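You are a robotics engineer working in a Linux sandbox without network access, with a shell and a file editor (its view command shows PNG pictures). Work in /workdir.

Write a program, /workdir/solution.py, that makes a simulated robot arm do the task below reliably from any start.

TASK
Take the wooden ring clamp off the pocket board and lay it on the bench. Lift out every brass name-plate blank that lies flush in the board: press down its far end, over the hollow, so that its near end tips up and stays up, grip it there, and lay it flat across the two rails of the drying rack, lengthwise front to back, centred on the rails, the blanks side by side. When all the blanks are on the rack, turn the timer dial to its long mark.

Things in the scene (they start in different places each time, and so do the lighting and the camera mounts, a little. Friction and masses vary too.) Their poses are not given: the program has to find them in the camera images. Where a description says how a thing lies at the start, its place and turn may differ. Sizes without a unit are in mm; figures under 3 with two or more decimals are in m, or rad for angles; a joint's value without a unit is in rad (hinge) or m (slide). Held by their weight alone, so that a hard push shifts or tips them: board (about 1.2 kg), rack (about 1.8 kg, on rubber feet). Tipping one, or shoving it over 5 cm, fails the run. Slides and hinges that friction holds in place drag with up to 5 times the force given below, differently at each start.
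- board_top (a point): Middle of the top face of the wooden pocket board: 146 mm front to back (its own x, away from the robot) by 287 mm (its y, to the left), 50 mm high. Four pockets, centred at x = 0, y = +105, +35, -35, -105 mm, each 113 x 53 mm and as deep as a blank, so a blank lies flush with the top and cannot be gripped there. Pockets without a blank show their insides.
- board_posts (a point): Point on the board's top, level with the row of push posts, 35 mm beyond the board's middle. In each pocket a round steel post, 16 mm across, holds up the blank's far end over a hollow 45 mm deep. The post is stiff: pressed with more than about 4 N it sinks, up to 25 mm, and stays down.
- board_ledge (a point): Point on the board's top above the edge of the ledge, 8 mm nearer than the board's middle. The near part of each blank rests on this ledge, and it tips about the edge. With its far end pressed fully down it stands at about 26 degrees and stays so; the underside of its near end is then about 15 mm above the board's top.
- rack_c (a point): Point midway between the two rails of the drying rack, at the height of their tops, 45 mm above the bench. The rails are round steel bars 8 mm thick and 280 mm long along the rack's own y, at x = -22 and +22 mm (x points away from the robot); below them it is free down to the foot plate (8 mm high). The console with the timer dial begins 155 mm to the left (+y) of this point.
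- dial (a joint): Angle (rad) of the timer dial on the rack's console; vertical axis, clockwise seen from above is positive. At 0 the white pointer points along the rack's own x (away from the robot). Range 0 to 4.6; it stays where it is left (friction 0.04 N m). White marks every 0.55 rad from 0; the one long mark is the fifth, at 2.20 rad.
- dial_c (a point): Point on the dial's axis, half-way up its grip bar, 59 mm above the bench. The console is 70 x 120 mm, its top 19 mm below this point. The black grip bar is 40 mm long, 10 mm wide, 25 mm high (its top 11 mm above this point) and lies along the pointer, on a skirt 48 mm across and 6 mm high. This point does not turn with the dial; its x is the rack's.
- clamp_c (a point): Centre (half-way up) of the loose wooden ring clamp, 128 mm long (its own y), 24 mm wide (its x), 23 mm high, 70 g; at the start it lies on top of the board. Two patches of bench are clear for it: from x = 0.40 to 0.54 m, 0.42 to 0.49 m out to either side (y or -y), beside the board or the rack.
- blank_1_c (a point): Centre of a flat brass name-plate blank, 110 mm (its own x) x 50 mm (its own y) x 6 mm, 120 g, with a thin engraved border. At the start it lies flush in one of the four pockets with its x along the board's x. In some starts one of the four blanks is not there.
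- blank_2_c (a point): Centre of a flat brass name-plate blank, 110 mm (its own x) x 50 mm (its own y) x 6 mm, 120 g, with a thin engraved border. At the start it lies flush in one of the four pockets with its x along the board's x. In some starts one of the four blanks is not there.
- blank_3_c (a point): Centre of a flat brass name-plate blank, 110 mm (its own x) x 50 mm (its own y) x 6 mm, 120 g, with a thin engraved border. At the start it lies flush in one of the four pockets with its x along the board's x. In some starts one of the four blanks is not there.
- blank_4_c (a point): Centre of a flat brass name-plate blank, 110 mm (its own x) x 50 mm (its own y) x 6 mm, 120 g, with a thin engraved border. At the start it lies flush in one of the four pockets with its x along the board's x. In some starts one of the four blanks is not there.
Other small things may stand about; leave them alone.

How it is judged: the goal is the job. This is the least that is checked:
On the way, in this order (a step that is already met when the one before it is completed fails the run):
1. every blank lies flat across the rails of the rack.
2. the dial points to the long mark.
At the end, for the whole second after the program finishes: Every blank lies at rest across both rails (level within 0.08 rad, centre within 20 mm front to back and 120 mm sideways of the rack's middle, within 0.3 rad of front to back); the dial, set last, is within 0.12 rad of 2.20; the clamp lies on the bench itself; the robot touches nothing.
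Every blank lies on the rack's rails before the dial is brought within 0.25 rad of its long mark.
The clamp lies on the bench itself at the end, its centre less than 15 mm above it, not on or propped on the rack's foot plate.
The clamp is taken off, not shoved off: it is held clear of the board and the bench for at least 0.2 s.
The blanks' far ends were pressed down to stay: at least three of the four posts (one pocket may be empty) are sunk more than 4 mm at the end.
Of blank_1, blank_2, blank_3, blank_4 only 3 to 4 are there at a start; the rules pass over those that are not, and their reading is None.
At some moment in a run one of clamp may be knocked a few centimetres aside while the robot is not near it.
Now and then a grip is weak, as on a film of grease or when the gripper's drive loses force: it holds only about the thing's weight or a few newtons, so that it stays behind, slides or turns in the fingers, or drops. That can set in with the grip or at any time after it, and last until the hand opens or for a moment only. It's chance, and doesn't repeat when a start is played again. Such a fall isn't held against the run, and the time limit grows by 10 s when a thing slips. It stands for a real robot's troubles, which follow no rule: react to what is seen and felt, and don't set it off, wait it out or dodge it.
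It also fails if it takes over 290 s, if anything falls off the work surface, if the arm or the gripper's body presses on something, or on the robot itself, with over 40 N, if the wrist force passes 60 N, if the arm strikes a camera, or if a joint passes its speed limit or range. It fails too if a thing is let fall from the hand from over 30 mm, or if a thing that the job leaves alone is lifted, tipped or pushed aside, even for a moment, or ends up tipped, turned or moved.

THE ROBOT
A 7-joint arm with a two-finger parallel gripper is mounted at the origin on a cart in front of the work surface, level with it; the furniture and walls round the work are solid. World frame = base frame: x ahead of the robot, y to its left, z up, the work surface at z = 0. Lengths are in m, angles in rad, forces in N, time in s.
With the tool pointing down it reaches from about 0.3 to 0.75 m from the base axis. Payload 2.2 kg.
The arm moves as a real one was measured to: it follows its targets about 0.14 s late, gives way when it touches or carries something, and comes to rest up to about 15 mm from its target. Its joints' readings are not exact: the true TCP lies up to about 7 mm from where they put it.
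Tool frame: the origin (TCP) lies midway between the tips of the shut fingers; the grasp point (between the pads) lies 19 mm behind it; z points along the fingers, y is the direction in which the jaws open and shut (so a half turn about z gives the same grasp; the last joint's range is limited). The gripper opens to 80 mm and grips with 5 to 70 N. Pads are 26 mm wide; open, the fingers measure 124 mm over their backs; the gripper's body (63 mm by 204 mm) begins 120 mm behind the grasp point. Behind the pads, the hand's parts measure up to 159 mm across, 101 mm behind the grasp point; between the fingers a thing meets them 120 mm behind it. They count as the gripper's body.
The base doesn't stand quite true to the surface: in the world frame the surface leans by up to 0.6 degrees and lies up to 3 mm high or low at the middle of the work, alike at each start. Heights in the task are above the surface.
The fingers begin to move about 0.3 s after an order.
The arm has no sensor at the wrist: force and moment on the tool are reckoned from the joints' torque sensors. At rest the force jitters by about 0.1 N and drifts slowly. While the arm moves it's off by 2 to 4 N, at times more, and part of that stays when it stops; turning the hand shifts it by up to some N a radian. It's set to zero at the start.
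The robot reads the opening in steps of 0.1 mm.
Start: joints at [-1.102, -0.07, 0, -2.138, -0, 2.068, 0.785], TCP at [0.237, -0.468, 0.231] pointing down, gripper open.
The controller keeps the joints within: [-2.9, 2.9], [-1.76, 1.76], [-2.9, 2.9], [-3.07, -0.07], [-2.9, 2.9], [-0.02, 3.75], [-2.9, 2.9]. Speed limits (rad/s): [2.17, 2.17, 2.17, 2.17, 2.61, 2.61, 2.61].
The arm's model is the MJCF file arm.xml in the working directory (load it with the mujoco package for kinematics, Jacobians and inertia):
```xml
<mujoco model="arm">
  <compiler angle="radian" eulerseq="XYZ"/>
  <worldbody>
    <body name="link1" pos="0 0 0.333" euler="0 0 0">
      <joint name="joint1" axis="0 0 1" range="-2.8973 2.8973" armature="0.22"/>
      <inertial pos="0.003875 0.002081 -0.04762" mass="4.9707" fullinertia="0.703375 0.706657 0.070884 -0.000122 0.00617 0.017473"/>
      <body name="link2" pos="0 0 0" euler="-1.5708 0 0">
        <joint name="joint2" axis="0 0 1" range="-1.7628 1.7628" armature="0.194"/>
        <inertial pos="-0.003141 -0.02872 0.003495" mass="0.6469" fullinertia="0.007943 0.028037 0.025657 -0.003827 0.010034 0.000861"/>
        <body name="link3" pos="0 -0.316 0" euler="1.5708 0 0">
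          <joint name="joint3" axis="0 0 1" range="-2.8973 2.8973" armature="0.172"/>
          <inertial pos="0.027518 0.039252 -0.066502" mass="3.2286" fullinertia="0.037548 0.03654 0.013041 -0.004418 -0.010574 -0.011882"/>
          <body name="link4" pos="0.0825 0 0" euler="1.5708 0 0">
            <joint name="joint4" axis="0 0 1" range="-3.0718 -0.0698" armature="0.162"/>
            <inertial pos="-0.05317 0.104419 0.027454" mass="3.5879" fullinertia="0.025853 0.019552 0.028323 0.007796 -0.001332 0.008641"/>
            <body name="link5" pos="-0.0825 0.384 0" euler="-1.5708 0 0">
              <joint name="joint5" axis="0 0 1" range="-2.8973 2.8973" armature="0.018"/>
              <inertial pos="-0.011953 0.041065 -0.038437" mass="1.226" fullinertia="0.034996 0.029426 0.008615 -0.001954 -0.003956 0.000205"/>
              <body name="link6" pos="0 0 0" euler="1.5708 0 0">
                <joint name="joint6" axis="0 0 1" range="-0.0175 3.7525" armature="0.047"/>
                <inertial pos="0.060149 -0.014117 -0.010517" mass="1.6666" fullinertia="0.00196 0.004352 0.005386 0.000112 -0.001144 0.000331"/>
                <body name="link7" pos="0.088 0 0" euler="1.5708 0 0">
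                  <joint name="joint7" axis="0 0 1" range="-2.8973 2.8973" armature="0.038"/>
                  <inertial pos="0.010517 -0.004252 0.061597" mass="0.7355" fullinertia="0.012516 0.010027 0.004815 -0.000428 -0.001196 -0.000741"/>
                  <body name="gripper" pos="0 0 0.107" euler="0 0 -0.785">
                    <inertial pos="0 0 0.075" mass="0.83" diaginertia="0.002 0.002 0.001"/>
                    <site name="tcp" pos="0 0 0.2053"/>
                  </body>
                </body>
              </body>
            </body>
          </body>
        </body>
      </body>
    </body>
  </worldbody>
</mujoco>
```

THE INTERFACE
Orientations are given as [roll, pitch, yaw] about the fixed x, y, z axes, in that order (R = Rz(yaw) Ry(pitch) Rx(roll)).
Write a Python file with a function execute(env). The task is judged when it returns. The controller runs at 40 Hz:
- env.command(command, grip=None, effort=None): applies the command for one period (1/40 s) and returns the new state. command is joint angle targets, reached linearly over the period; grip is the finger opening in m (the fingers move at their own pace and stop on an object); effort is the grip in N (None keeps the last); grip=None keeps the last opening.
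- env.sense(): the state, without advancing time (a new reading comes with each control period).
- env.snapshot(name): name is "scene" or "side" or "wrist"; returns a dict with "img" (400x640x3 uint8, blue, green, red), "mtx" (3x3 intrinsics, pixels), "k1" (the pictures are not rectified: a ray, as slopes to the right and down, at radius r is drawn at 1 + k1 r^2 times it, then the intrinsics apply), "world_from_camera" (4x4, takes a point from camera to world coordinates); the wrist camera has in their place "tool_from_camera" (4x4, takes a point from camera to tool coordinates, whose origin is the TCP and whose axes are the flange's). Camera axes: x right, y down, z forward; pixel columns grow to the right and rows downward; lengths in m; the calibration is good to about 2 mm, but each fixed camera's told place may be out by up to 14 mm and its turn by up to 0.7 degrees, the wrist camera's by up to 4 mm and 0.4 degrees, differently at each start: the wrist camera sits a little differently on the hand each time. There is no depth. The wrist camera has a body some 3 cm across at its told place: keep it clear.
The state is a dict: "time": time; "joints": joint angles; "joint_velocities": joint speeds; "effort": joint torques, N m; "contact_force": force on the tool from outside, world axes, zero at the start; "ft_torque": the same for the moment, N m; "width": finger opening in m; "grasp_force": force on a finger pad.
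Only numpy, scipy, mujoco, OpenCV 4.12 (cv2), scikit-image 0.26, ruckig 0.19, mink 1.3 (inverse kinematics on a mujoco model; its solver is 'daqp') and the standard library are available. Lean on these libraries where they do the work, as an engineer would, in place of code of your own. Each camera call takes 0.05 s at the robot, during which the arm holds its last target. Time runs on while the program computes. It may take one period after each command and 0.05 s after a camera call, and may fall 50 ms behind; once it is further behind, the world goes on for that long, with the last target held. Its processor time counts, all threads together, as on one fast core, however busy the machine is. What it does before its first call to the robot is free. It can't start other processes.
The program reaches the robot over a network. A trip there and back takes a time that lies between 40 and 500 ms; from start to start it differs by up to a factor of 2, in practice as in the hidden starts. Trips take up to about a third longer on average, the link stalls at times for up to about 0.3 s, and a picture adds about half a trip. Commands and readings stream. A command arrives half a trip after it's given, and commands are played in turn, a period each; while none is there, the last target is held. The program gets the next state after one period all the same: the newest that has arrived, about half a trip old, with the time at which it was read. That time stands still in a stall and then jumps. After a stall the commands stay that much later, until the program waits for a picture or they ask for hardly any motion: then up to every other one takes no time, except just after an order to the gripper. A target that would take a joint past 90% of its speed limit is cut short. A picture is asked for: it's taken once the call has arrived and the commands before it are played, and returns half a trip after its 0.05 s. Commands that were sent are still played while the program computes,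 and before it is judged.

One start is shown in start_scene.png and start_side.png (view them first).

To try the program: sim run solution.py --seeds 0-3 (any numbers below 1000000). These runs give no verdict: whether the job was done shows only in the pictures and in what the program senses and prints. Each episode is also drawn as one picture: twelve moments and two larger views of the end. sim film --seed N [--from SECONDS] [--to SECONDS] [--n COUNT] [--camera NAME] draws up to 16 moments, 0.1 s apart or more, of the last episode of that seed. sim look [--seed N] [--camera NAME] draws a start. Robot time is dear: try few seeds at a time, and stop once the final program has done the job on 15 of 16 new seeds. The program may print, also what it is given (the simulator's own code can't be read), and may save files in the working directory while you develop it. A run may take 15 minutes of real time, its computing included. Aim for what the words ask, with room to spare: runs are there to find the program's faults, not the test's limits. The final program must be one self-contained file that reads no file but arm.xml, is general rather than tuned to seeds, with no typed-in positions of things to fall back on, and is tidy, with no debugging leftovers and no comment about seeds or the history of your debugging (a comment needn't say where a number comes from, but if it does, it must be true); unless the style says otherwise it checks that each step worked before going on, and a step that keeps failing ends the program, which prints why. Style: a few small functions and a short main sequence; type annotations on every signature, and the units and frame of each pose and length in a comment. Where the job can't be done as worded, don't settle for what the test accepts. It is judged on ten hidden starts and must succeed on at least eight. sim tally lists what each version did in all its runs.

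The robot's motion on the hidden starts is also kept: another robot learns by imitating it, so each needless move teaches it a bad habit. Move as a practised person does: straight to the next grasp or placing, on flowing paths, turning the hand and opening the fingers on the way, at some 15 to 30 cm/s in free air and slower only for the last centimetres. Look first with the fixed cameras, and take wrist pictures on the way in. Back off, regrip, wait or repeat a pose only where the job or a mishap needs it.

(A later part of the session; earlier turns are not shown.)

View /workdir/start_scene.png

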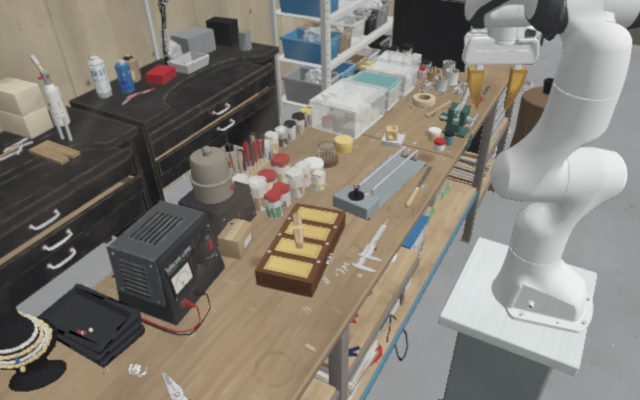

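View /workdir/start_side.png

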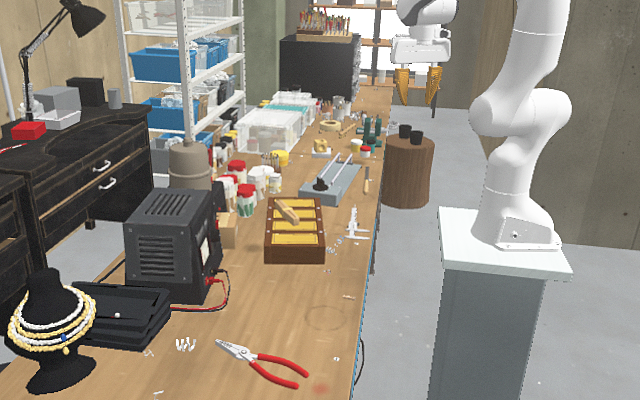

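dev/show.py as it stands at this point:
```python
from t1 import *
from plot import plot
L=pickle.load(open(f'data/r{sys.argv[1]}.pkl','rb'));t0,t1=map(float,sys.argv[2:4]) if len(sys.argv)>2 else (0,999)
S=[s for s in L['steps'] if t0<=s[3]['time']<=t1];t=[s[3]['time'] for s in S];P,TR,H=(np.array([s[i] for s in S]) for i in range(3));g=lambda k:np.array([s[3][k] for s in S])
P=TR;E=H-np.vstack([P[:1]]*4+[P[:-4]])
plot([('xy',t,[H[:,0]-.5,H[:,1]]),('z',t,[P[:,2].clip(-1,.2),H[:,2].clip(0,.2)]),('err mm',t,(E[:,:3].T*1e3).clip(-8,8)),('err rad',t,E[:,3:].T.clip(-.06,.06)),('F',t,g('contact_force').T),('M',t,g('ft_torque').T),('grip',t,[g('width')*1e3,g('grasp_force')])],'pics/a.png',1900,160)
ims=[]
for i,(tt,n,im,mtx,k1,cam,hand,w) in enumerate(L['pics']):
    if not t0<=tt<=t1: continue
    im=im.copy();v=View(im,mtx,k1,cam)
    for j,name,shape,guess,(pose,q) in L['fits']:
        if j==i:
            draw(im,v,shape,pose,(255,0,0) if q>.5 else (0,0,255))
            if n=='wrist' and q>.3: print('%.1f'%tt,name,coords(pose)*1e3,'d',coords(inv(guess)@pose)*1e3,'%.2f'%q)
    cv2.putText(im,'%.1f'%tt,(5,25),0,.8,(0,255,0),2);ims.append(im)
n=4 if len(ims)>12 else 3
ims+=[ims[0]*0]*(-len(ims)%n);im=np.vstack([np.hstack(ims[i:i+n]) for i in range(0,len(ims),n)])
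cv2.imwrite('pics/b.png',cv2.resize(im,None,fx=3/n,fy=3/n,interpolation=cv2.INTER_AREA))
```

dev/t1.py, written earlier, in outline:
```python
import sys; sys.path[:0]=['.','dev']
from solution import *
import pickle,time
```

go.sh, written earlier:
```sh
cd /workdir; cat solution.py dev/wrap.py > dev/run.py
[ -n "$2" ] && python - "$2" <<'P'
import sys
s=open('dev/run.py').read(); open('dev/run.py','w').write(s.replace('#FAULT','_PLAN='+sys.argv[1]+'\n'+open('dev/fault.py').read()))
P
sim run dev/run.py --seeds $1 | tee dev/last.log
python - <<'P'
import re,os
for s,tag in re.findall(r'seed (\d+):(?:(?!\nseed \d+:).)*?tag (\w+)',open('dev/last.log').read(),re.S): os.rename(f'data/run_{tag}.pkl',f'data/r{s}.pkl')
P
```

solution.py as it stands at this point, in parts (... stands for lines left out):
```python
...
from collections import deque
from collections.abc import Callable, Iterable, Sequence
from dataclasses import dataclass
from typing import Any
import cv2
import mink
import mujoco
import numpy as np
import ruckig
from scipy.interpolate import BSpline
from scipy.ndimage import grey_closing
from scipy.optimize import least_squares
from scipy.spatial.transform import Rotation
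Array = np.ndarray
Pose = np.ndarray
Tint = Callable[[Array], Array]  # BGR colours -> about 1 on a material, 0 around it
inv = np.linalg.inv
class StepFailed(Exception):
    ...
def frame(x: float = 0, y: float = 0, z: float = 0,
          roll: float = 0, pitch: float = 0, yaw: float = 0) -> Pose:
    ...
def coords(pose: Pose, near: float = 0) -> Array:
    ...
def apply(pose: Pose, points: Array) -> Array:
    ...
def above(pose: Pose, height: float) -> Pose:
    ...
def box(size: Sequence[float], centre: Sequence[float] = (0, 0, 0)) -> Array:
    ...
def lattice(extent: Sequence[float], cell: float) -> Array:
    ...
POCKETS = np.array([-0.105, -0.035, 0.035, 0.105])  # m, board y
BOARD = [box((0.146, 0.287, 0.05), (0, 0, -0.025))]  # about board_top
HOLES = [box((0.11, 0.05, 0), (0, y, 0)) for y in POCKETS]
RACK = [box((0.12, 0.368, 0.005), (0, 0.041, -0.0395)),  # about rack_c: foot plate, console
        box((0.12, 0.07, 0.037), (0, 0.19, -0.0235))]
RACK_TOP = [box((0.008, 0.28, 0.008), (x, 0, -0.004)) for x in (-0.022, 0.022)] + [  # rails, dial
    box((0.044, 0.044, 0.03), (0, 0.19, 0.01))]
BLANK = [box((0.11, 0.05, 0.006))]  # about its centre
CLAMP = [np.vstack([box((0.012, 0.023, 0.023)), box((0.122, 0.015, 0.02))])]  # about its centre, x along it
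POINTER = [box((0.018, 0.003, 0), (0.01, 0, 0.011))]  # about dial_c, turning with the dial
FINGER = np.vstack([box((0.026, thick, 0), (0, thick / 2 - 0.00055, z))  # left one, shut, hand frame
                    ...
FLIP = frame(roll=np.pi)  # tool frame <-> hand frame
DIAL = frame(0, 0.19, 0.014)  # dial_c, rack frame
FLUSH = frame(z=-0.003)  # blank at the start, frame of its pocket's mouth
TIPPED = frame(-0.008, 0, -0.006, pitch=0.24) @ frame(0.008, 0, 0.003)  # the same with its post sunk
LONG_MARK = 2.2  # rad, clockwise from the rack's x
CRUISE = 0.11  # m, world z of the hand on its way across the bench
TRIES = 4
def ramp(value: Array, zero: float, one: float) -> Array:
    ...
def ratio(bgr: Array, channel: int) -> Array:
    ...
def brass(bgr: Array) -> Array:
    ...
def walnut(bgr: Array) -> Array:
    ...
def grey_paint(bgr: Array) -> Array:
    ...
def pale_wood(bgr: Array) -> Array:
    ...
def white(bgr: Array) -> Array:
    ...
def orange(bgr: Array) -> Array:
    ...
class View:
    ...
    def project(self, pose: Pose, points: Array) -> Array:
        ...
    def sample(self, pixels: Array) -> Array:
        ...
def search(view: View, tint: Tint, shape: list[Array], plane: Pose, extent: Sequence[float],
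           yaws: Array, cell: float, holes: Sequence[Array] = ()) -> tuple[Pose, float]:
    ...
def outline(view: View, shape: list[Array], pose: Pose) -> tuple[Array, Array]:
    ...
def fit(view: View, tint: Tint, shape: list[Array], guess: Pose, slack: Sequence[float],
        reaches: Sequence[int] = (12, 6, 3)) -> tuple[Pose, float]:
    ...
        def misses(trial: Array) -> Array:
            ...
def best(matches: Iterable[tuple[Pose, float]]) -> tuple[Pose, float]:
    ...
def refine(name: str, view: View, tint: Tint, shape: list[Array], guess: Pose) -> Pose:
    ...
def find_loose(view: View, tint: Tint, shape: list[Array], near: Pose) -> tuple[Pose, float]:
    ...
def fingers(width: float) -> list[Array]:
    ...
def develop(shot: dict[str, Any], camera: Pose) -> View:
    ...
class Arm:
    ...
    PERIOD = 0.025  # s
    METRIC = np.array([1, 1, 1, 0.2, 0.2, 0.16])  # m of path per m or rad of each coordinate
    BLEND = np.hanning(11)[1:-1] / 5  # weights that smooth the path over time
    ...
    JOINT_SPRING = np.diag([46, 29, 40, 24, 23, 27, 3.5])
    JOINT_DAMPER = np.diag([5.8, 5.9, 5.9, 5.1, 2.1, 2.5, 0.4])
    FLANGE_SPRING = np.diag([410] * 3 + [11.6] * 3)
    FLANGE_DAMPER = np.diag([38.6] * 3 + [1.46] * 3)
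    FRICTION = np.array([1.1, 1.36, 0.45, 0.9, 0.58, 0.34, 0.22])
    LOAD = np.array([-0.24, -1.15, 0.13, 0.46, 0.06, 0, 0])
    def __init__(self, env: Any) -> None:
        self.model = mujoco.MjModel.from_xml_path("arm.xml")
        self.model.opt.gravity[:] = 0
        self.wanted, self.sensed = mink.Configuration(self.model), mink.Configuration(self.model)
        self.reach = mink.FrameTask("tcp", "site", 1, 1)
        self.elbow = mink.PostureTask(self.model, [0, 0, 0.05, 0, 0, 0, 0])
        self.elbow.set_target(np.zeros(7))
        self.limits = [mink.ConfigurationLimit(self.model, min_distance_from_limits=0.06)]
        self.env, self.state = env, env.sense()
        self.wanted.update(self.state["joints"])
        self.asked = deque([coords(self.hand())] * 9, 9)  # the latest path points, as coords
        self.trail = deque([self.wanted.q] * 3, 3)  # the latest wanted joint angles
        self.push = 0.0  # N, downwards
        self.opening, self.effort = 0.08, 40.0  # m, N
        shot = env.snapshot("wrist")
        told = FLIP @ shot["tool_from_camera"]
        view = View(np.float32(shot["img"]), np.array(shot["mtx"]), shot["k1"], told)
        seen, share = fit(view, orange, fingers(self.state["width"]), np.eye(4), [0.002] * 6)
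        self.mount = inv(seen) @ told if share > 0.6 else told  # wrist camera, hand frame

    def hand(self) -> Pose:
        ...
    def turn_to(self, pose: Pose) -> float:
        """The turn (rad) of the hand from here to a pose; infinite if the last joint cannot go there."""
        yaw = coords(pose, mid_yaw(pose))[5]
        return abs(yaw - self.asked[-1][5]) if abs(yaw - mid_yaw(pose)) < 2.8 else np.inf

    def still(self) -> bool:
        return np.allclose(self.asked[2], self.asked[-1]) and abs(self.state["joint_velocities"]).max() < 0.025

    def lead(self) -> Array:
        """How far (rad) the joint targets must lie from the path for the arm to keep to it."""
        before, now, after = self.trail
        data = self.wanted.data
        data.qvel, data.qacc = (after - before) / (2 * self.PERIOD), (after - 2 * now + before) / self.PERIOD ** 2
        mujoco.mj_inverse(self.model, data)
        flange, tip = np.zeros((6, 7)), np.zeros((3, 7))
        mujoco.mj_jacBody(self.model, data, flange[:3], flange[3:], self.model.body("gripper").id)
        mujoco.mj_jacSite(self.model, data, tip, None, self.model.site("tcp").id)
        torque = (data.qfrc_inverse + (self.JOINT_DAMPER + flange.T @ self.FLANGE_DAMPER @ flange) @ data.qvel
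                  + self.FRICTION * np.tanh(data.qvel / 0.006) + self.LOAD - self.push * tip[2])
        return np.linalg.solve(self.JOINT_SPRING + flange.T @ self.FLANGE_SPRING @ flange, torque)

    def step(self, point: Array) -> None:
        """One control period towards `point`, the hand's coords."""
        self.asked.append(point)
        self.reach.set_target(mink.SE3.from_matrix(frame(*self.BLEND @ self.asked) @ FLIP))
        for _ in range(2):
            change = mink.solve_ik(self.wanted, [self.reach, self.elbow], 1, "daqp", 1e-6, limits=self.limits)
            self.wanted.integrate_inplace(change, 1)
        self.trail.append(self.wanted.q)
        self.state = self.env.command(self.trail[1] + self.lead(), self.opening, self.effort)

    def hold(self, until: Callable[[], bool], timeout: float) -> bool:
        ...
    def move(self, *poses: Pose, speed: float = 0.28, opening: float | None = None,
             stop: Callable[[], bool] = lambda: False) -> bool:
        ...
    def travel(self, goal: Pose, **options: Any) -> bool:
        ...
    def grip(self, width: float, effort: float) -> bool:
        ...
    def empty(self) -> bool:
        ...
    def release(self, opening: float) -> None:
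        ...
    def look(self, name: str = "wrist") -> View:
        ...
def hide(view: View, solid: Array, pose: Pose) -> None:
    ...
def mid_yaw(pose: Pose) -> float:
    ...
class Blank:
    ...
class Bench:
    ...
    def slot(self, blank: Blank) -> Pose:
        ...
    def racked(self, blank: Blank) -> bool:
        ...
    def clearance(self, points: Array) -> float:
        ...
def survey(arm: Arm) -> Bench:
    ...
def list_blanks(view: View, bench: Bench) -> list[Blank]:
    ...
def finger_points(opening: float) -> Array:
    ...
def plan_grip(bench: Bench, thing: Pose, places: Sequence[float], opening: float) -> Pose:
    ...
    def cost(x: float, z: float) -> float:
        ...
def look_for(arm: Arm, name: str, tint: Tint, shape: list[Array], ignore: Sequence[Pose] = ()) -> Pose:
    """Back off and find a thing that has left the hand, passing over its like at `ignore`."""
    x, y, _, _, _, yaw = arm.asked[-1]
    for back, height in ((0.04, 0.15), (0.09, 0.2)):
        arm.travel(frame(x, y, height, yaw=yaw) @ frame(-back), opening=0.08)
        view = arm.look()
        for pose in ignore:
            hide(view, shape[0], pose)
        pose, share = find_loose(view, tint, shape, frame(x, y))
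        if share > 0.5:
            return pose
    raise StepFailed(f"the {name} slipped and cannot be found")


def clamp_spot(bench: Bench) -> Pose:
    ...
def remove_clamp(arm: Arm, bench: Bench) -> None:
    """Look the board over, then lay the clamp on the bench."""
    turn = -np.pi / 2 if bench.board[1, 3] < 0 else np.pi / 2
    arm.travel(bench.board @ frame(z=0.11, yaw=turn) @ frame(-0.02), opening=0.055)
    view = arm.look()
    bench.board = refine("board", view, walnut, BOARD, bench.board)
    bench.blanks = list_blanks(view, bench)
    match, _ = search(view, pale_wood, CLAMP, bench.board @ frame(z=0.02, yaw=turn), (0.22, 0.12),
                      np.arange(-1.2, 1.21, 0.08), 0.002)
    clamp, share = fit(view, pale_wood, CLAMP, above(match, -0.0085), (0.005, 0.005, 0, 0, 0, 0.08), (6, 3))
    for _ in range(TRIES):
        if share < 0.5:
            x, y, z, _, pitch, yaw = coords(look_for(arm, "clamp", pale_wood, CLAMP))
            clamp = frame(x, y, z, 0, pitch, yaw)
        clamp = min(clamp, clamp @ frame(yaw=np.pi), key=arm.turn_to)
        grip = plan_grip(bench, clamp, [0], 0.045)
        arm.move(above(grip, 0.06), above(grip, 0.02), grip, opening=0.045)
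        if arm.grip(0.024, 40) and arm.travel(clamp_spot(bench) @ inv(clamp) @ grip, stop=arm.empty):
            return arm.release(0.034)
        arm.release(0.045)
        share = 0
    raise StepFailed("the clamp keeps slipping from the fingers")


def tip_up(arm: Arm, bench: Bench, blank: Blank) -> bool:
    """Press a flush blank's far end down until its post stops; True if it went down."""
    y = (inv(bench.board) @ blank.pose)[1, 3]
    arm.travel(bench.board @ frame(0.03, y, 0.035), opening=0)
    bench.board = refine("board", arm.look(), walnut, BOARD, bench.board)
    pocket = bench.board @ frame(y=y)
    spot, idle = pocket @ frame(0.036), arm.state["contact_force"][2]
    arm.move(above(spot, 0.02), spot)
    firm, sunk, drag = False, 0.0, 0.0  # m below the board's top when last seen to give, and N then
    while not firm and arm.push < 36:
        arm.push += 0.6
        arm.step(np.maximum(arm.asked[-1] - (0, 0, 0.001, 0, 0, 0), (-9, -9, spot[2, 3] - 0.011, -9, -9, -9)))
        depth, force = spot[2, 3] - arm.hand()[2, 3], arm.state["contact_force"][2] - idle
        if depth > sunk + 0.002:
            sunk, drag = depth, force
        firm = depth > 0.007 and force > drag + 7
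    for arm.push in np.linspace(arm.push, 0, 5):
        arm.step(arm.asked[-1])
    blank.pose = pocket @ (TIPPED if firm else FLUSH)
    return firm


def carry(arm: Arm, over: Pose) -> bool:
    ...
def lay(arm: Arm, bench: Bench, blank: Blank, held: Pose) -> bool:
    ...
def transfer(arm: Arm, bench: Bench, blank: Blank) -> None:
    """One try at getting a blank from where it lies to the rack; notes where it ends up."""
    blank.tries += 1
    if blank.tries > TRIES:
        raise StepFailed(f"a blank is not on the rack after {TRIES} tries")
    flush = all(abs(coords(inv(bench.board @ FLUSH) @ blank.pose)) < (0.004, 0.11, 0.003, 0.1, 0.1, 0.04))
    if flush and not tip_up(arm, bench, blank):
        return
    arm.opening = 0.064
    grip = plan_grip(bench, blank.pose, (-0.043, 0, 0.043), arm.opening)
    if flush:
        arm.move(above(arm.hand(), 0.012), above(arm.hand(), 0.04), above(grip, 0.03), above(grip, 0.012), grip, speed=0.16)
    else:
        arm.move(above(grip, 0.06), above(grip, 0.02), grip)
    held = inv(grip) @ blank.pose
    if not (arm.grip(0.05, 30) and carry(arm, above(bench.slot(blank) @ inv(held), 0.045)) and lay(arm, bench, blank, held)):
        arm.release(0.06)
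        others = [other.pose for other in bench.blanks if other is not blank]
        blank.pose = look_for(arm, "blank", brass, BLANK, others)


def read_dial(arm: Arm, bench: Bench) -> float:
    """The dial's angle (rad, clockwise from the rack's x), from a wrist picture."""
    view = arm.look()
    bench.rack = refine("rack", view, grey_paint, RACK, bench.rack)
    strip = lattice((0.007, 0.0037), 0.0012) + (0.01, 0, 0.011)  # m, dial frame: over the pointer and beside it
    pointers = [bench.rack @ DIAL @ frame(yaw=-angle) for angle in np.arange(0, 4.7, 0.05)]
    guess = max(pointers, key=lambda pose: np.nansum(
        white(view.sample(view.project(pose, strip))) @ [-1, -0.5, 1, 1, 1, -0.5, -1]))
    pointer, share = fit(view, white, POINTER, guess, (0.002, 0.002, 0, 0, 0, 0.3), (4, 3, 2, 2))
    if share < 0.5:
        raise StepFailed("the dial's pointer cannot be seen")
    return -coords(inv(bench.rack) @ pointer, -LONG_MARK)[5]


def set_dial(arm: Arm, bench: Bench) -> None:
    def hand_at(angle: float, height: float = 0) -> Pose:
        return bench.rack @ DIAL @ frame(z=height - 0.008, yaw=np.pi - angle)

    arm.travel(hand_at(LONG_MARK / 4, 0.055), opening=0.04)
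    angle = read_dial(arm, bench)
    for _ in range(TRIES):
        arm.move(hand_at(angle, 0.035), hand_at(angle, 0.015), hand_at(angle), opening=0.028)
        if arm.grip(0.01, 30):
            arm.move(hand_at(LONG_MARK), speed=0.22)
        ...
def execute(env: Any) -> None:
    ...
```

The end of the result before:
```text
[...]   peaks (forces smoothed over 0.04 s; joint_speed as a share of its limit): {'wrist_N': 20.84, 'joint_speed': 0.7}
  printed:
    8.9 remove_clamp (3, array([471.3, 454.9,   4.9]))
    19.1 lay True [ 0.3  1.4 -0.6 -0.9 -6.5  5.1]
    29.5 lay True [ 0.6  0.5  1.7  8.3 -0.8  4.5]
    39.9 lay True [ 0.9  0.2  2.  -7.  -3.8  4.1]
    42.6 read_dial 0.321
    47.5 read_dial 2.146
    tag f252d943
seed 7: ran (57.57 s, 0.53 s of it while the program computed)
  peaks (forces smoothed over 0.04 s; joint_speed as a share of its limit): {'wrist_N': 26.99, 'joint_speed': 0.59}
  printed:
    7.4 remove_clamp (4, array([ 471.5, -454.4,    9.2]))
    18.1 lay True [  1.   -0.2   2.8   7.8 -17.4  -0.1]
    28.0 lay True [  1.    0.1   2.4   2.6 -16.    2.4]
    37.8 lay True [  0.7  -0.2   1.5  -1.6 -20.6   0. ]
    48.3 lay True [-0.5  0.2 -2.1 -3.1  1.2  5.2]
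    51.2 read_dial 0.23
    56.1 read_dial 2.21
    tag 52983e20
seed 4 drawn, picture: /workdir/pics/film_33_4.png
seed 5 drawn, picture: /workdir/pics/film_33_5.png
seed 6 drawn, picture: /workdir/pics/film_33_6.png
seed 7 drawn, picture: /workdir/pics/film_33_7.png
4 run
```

```bash
cd /workdir; sed -i 's/    for j,name,shape,guess,(pose,q) in L\[.fits.\]:/    top={}\n    for f in sorted(L["fits"],key=lambda f:f[4][1]):\n        if f[0]==i: top[f[1]]=f\n    for j,name,shape,guess,(pose,q) in top.values():/' dev/show.py; python dev/show.py 5
```

View /workdir/pics/a.png

View /workdir/pics/b.png

```text
2.5 walnut [ 534.  -261.5   51.8    3.5   -1.6   42.8] d [-10.1   9.9   2.1   3.5  -1.6 -22.8] 0.94
2.5 pale_wood [  559.7  -217.5    63.5     2.3     3.1 -1313.1] d [ -1.2   1.    0.    0.    0.  -25. ] 0.87
6.5 pale_wood [  561.4  -218.8    59.1   -67.2   152.8 -1296.2] d [  -0.3   -0.6    4.7  -50.8 -447.   -28.7] 0.95
13.3 walnut [ 531.3 -262.9   52.6   -4.1   -7.5   45.7] d [-2.7 -1.3  0.7 -4.1 -7.5  2.9] 0.88
19.4 brass [ 538.6  258.    86.5  -21.5  113.1 -114.8] d [  -1.8   -0.7   10.5  -13.9 -241.6  -16.9] 0.97
19.4 grey_paint [ 525.6  196.3   44.8   -0.1   -1.3 -115.8] d [ -6.    4.2  -0.5  -0.1  -1.3 -18.4] 0.51
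20.8 brass [ 533.2  262.3   50.1   -4.6  -20.1 -115.4] d [ -0.1  -0.2   0.2  -1.7 -17.3  -0.1] 0.99
23.9 walnut [ 531.9 -263.4   52.6   -1.2   -5.3   42.4] d [ 0.5 -0.5  0.1 -1.2 -5.3 -3.3] 0.89
30.2 brass [ 525.1  193.1   87.9  -12.5  129.5 -143. ] d [  -2.2   -1.2   10.4    2.2 -223.5  -26.9] 0.97
30.2 grey_paint [ 526.2  197.2   45.1   -2.6   -3.1 -115.5] d [ 0.5  2.4 -2.  -2.6 -3.1 -0.2] 0.47
31.7 brass [ 525.4  194.9   50.1   -1.6  -21.1 -113.5] d [ -0.4  -0.1  -0.1   1.1 -17.7   3.1] 0.99
35.0 walnut [ 532.  -262.7   51.2    2.    -7.5   39.7] d [ 0.2  0.7 -1.4  2.  -7.5 -2.7] 0.92
42.2 brass [ 517.8  125.6   90.2  -24.5  118.9 -147.2] d [  -2.5   -1.4   11.3   -9.9 -232.5  -30.4] 0.96
42.2 grey_paint [ 526.8  197.6   47.1   -1.6   -0.8 -117.6] d [ 0.6  2.6 -0.1 -1.6 -0.8 -1.1] 0.39
43.6 brass [ 518.   129.7   50.    -1.3  -24.  -115.9] d [ -0.7  -0.3  -0.4   0.1 -23.3   1.3] 0.99
46.4 grey_paint [ 526.4  194.3   47.    -2.1   -0.7 -117.3] d [ 0.1 -3.1 -0.3 -2.1 -0.7  0.1] 0.73
46.4 white [ 548.7  382.9   60.6   -2.1   -0.6 -131.8] d [ 0.1 -0.2  0.   0.   0.  35.4] 1.00
51.6 grey_paint [ 524.9  194.4   46.4   -0.9   -2.4 -115.2] d [-1.5 -0.1 -0.7 -0.9 -2.4  2. ] 0.71
51.6 white [  545.1   382.9    60.2     2.5     0.5 -2249.5] d [  1.4  -0.9  -0.    0.    0.  115.7] 0.91
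```

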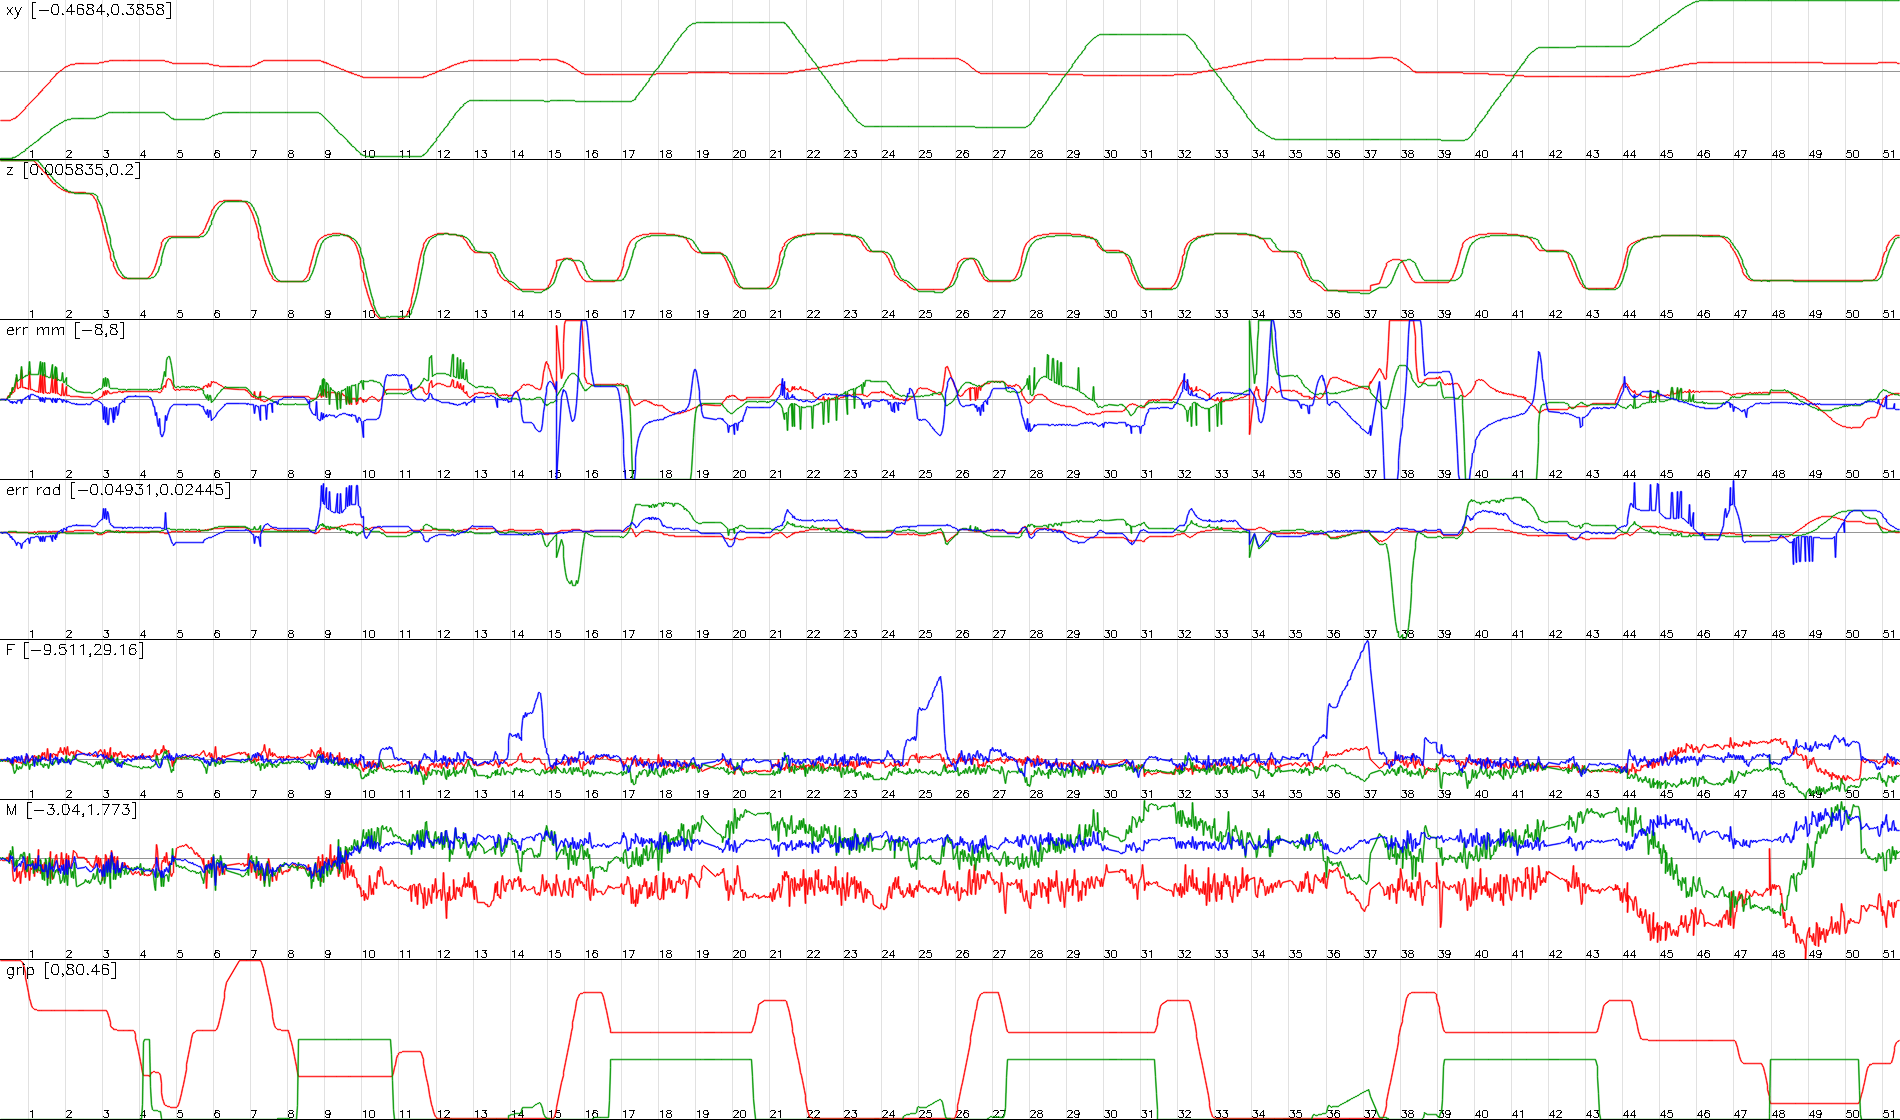

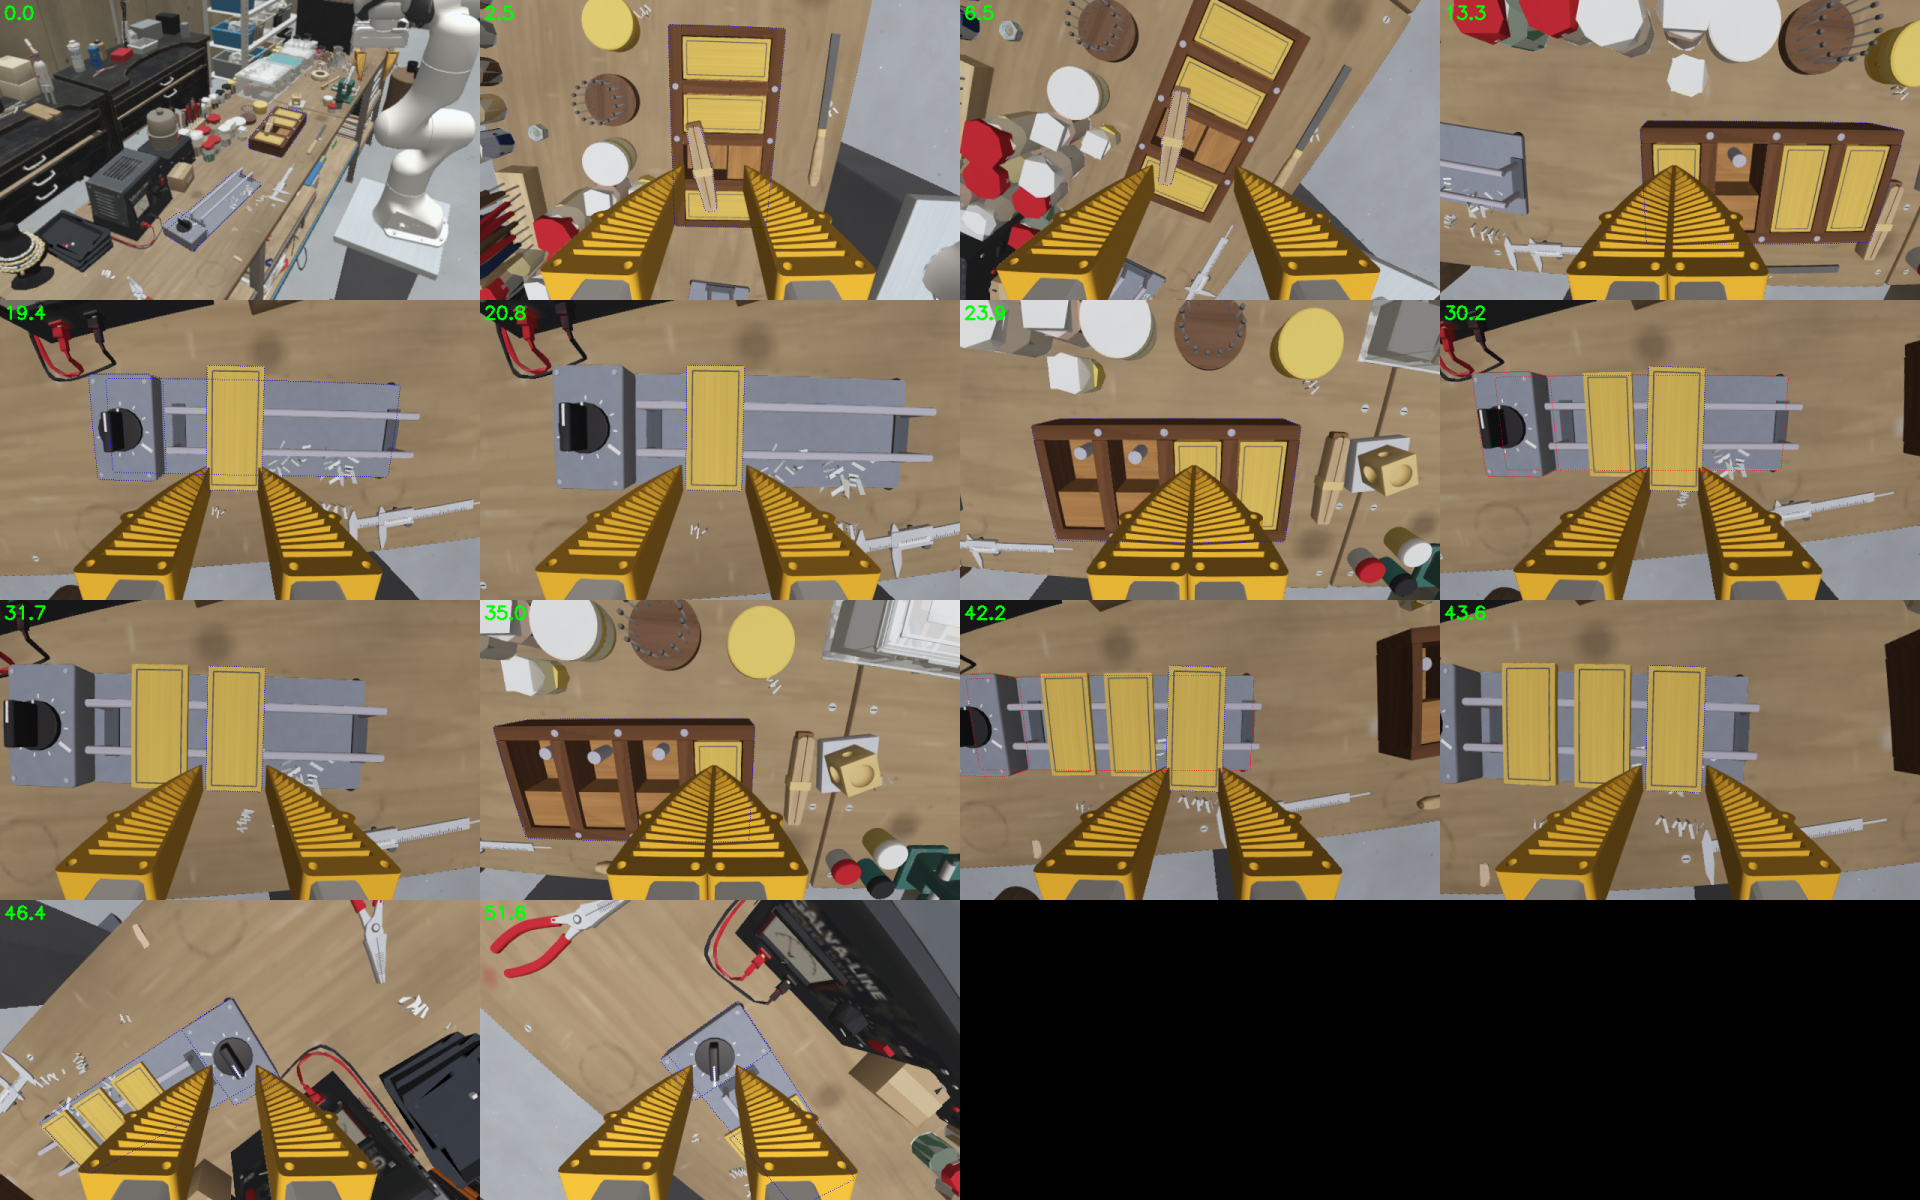

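```bash
cd /workdir; cat > dev/t5.py <<'E'
from t1 import *
o=[]
for s in sys.argv[1:]:
    L=pickle.load(open(f'data/r{s}.pkl','rb'));col=[]
    for i in (len(L['pics'])-2,len(L['pics'])-1):
        tt,n,im,mtx,k1,cam,hand,w=L['pics'][i];v=View(im,mtx,k1,cam);im=cv2.resize(im,None,fx=5,fy=5,interpolation=cv2.INTER_CUBIC)
        f=[f for f in L['fits'] if f[0]==i];p=f[-1][4][0];draw(im,v,POINTER,p,k=5);u=(v.project(p,np.zeros(3))*5).astype(int);col.append(im[u[1]-220:u[1]+220,u[0]-220:u[0]+220])
    st=[x for x in L['steps'] if x[3]['grasp_force']>20][-1];print(s,'by hand',np.pi-st[2][5]+coords(f[0][4][0])[5])
    o.append(np.vstack(col))
cv2.imwrite('pics/a.png',np.hstack(o))
E
python dev/t5.py 4 5 6 7
```

View /workdir/pics/a.png

```text
4 by hand 2.195305592729923
5 by hand 2.1916852001175156
6 by hand 2.192762513236938
7 by hand 2.198305716335323
```

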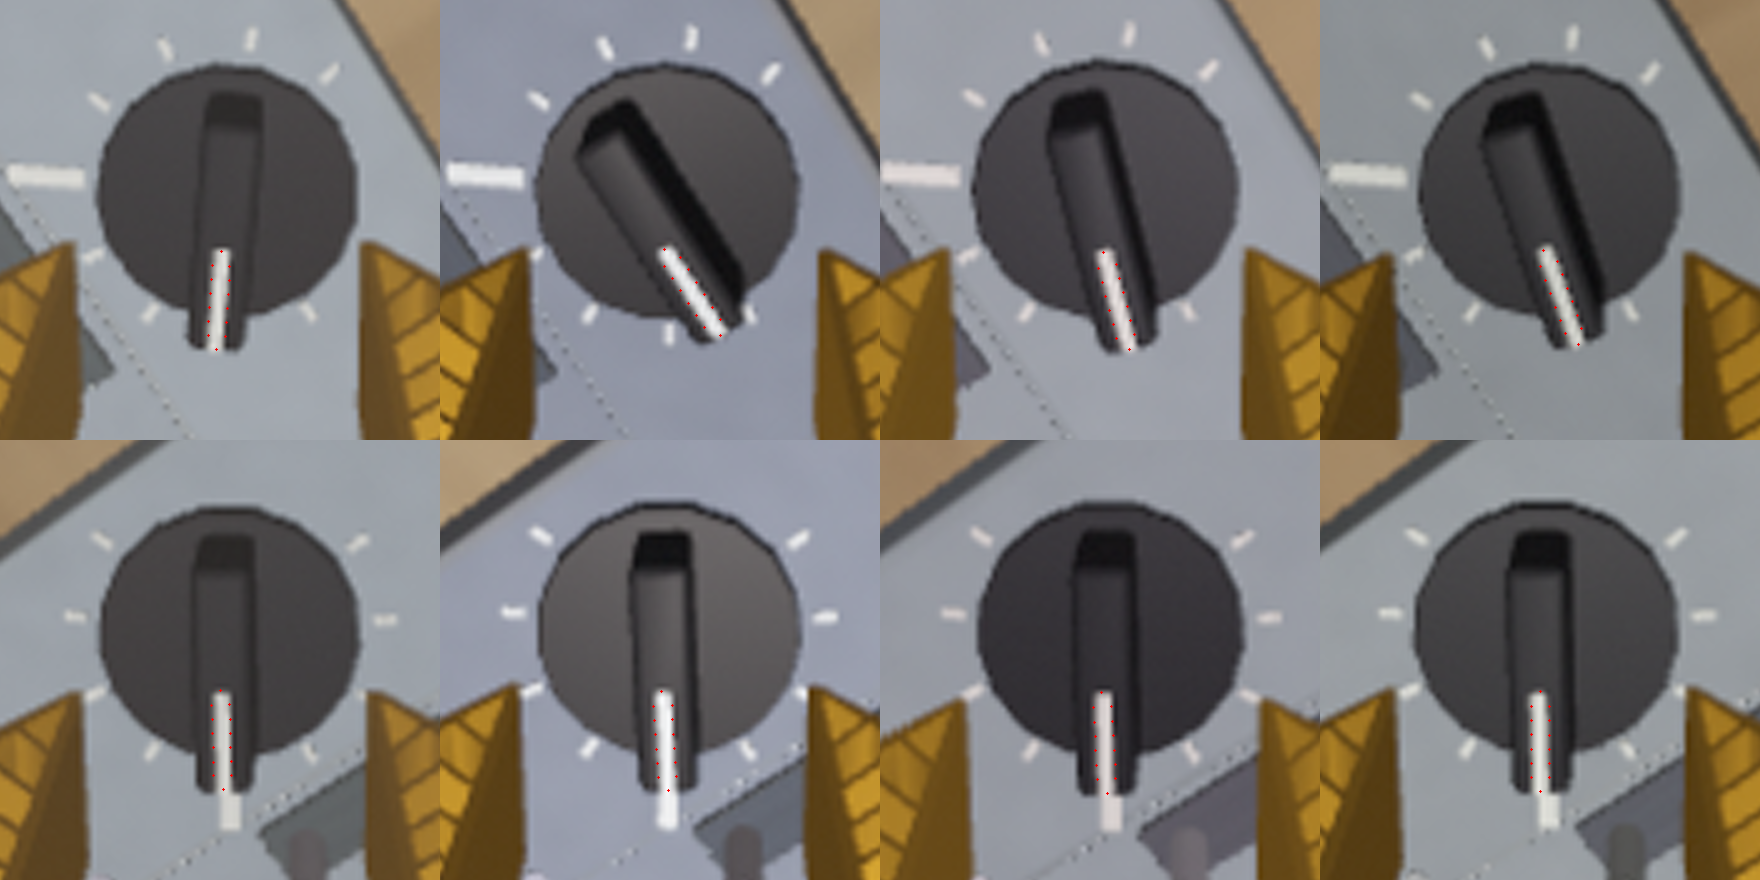

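```bash
cd /workdir; python - <<'E'
s=open('solution.py').read()
def cut(a,b,new):
    global s
    i=s.index(a); j=s.index(b,i) if b else len(s); s=s[:i]+new+s[j:]
def rep(a,b):
    global s
    assert a in s,a; s=s.replace(a,b)
cut('    firm, sunk, drag','    blank.pose = pocket','''    firm, drag = False, 0.0  # N that the post takes while it sinks
    for push in np.arange(0, 36, 0.5):
        arm.step(coords(above(spot, -min(push / 500, 0.011))), push)
        depth, force = spot[2, 3] - arm.hand()[2, 3], arm.state["contact_force"][2] - idle
        drag = force if depth < 0.0055 else drag
        if firm := depth > 0.007 and force > max(1.2 * drag + 4, 11):
            break
    for push in np.linspace(push, 0, 5):
        arm.step(arm.asked[-1], push)
''')
rep("        self.push = 0.0  # N, downwards\n","");rep("def lead(self)","def lead(self, push: float)");rep("self.push * tip","push * tip");rep("self.lead()","self.lead(push)")
rep('''point: Array) -> None:
        """One control period towards `point`, the hand's coords."""''','''point: Array, push: float = 0) -> None:
        """One control period towards `point` (the hand's coords), bearing down with `push` N."""''')
rep("arm.move(hand_at(LONG_MARK), speed=0.22)","arm.move(hand_at(LONG_MARK + 0.03), speed=0.22)  # the pads give a little")
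cut('    strip = lattice','    pointer, share','''    strip = lattice((0.007, 0.0061), 0.0012) + (0.01, 0, 0.011)  # m, dial frame: over the pointer and beside it

    def ridge(pose: Pose) -> float:
        across = np.nan_to_num(white(view.sample(view.project(pose, strip)))).mean(0)
        return np.minimum(across[2:-2] - across[:-4], across[2:-2] - across[4:]).max()

    guess = max((bench.rack @ DIAL @ frame(yaw=-angle) for angle in np.arange(0, 4.7, 0.05)), key=ridge)
''')
rep('''            x, y, z, _, pitch, yaw = coords(look_for(arm, "clamp", pale_wood, CLAMP))
            clamp = frame(x, y, z, 0, pitch, yaw)
''','''            x, y, z, _, pitch, yaw = coords(look_for(arm, "clamp", pale_wood, CLAMP))
            clamp = frame(x, y, z, 0, pitch if abs(pitch) > 0.25 else 0, yaw)
            clamp = above(clamp, -np.clip(bench.clearance(apply(clamp, CLAMP[0])), -0.01, 0.01))
''')
rep("arm.travel(frame(x, y, height, yaw=yaw) @ frame(-back), opening=0.08)","arm.travel(frame(x, y, height, yaw=yaw) @ frame(-back), opening=0.07)")
rep("    held = inv(grip) @ blank.pose\n","    held = frame(pitch=0.1 * np.sign(round((inv(grip) @ blank.pose)[0, 3], 2))) @ inv(grip) @ blank.pose  # it sags\n")
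open('solution.py','w').write(s)
E
sed -i 's/    held = frame(pitch=0.1 \* np.sign.*/    held = inv(grip) @ blank.pose\n    held = frame(pitch=2.4 * held[0, 3]) @ held  # held by its end, it sags about 0.1 rad/' solution.py
cat > dev/fault.py <<'E'
class _Env(_Env):
    """_PLAN: {grip number: (delay, kind, duration)}"""
    def __init__(s,e): s.e=e; s.sense=e.sense; s.n=0; s.last=None; s.t0=None; s.st=e.sense()
    def command(s,q,grip,effort):
        if grip!=s.last:
            s.last=grip; s.t0=None; s.on=round(grip,4) in(.006,.032); s.n+=s.on
        if s.on and s.t0 is None and s.st['grasp_force']>20: s.t0=s.st['time']
        if s.t0 and s.n in _PLAN:
            d,kind,T=_PLAN[s.n]
            if d<s.st['time']-s.t0<d+T:
                if kind=='open': grip+=.021
                elif kind=='ease': grip+=.0172
                else: effort=5
        s.st=s.e.command(q,grip,effort); return s.st
E
bash dev/go.sh 9-10 "{1:(.9,'open',.35),3:(.2,'open',.3),5:(.55,'open',.3),7:(1.0,'open',.3),9:(1.6,'open',.3)}"
```

```text
seed 9: ran (17.02 s, 0.18 s of it while the program computed)
  peaks (forces smoothed over 0.04 s; joint_speed as a share of its limit): {'wrist_N': 3.17, 'joint_speed': 0.56}
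  printed:
    8.1 look_for ('clamp', array([ 443.8, -369.6,   -0.7,  -78. ,   53.6, -640.6]), np.float64(0.81))
    12.4 remove_clamp (4, array([ 470.5, -452.8,    3.7]))
    Traceback (most recent call last):
      File "/workdir/dev/run.py", line 676, in execute
        try: _exec(_Env(env))
             ~~~~~^^^^^^^^^^^
      File "/workdir/dev/run.py", line 629, in execute
        transfer(arm, bench, waiting[0])
        ~~~~~~~~^^^^^^^^^^^^^^^^^^^^^^^^
      File "/workdir/dev/run.py", line 571, in transfer
        if flush and not tip_up(arm, bench, blank):
                         ~~~~~~^^^^^^^^^^^^^^^^^^^
      File "/workdir/dev/run.py", line 520, in tip_up
        arm.step(coords(above(spot, -min(push / 500, 0.011))), push)
        ~~~~~~~~^^^^^^^^^^^^^^^^^^^^^^^^^^^^^^^^^^^^^^^^^^^^^^^^^^^^
    TypeError: _s() takes 2 positional arguments but 3 were given
    
    tag cacc0e22
seed 10: ran (18.62 s, 0.17 s of it while the program computed)
  peaks (forces smoothed over 0.04 s; joint_speed as a share of its limit): {'wrist_N': 7.44, 'joint_speed': 0.63}
  printed:
    9.9 look_for ('clamp', array([457.7, 454.9,   8.8,   7.4,  16.7, 583.3]), np.float64(0.97))
    14.1 remove_clamp (4, array([472. , 454.7,   4.9]))
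    Traceback (most recent call last):
      File "/workdir/dev/run.py", line 676, in execute
        try: _exec(_Env(env))
             ~~~~~^^^^^^^^^^^
      File "/workdir/dev/run.py", line 629, in execute
        transfer(arm, bench, waiting[0])
        ~~~~~~~~^^^^^^^^^^^^^^^^^^^^^^^^
      File "/workdir/dev/run.py", line 571, in transfer
        if flush and not tip_up(arm, bench, blank):
                         ~~~~~~^^^^^^^^^^^^^^^^^^^
      File "/workdir/dev/run.py", line 520, in tip_up
        arm.step(coords(above(spot, -min(push / 500, 0.011))), push)
        ~~~~~~~~^^^^^^^^^^^^^^^^^^^^^^^^^^^^^^^^^^^^^^^^^^^^^^^^^^^^
    TypeError: _s() takes 2 positional arguments but 3 were given
    
    tag b55c0f37
seed 9 drawn, picture: /workdir/pics/film_35_9.png
seed 10 drawn, picture: /workdir/pics/film_35_10.png
2 run
```

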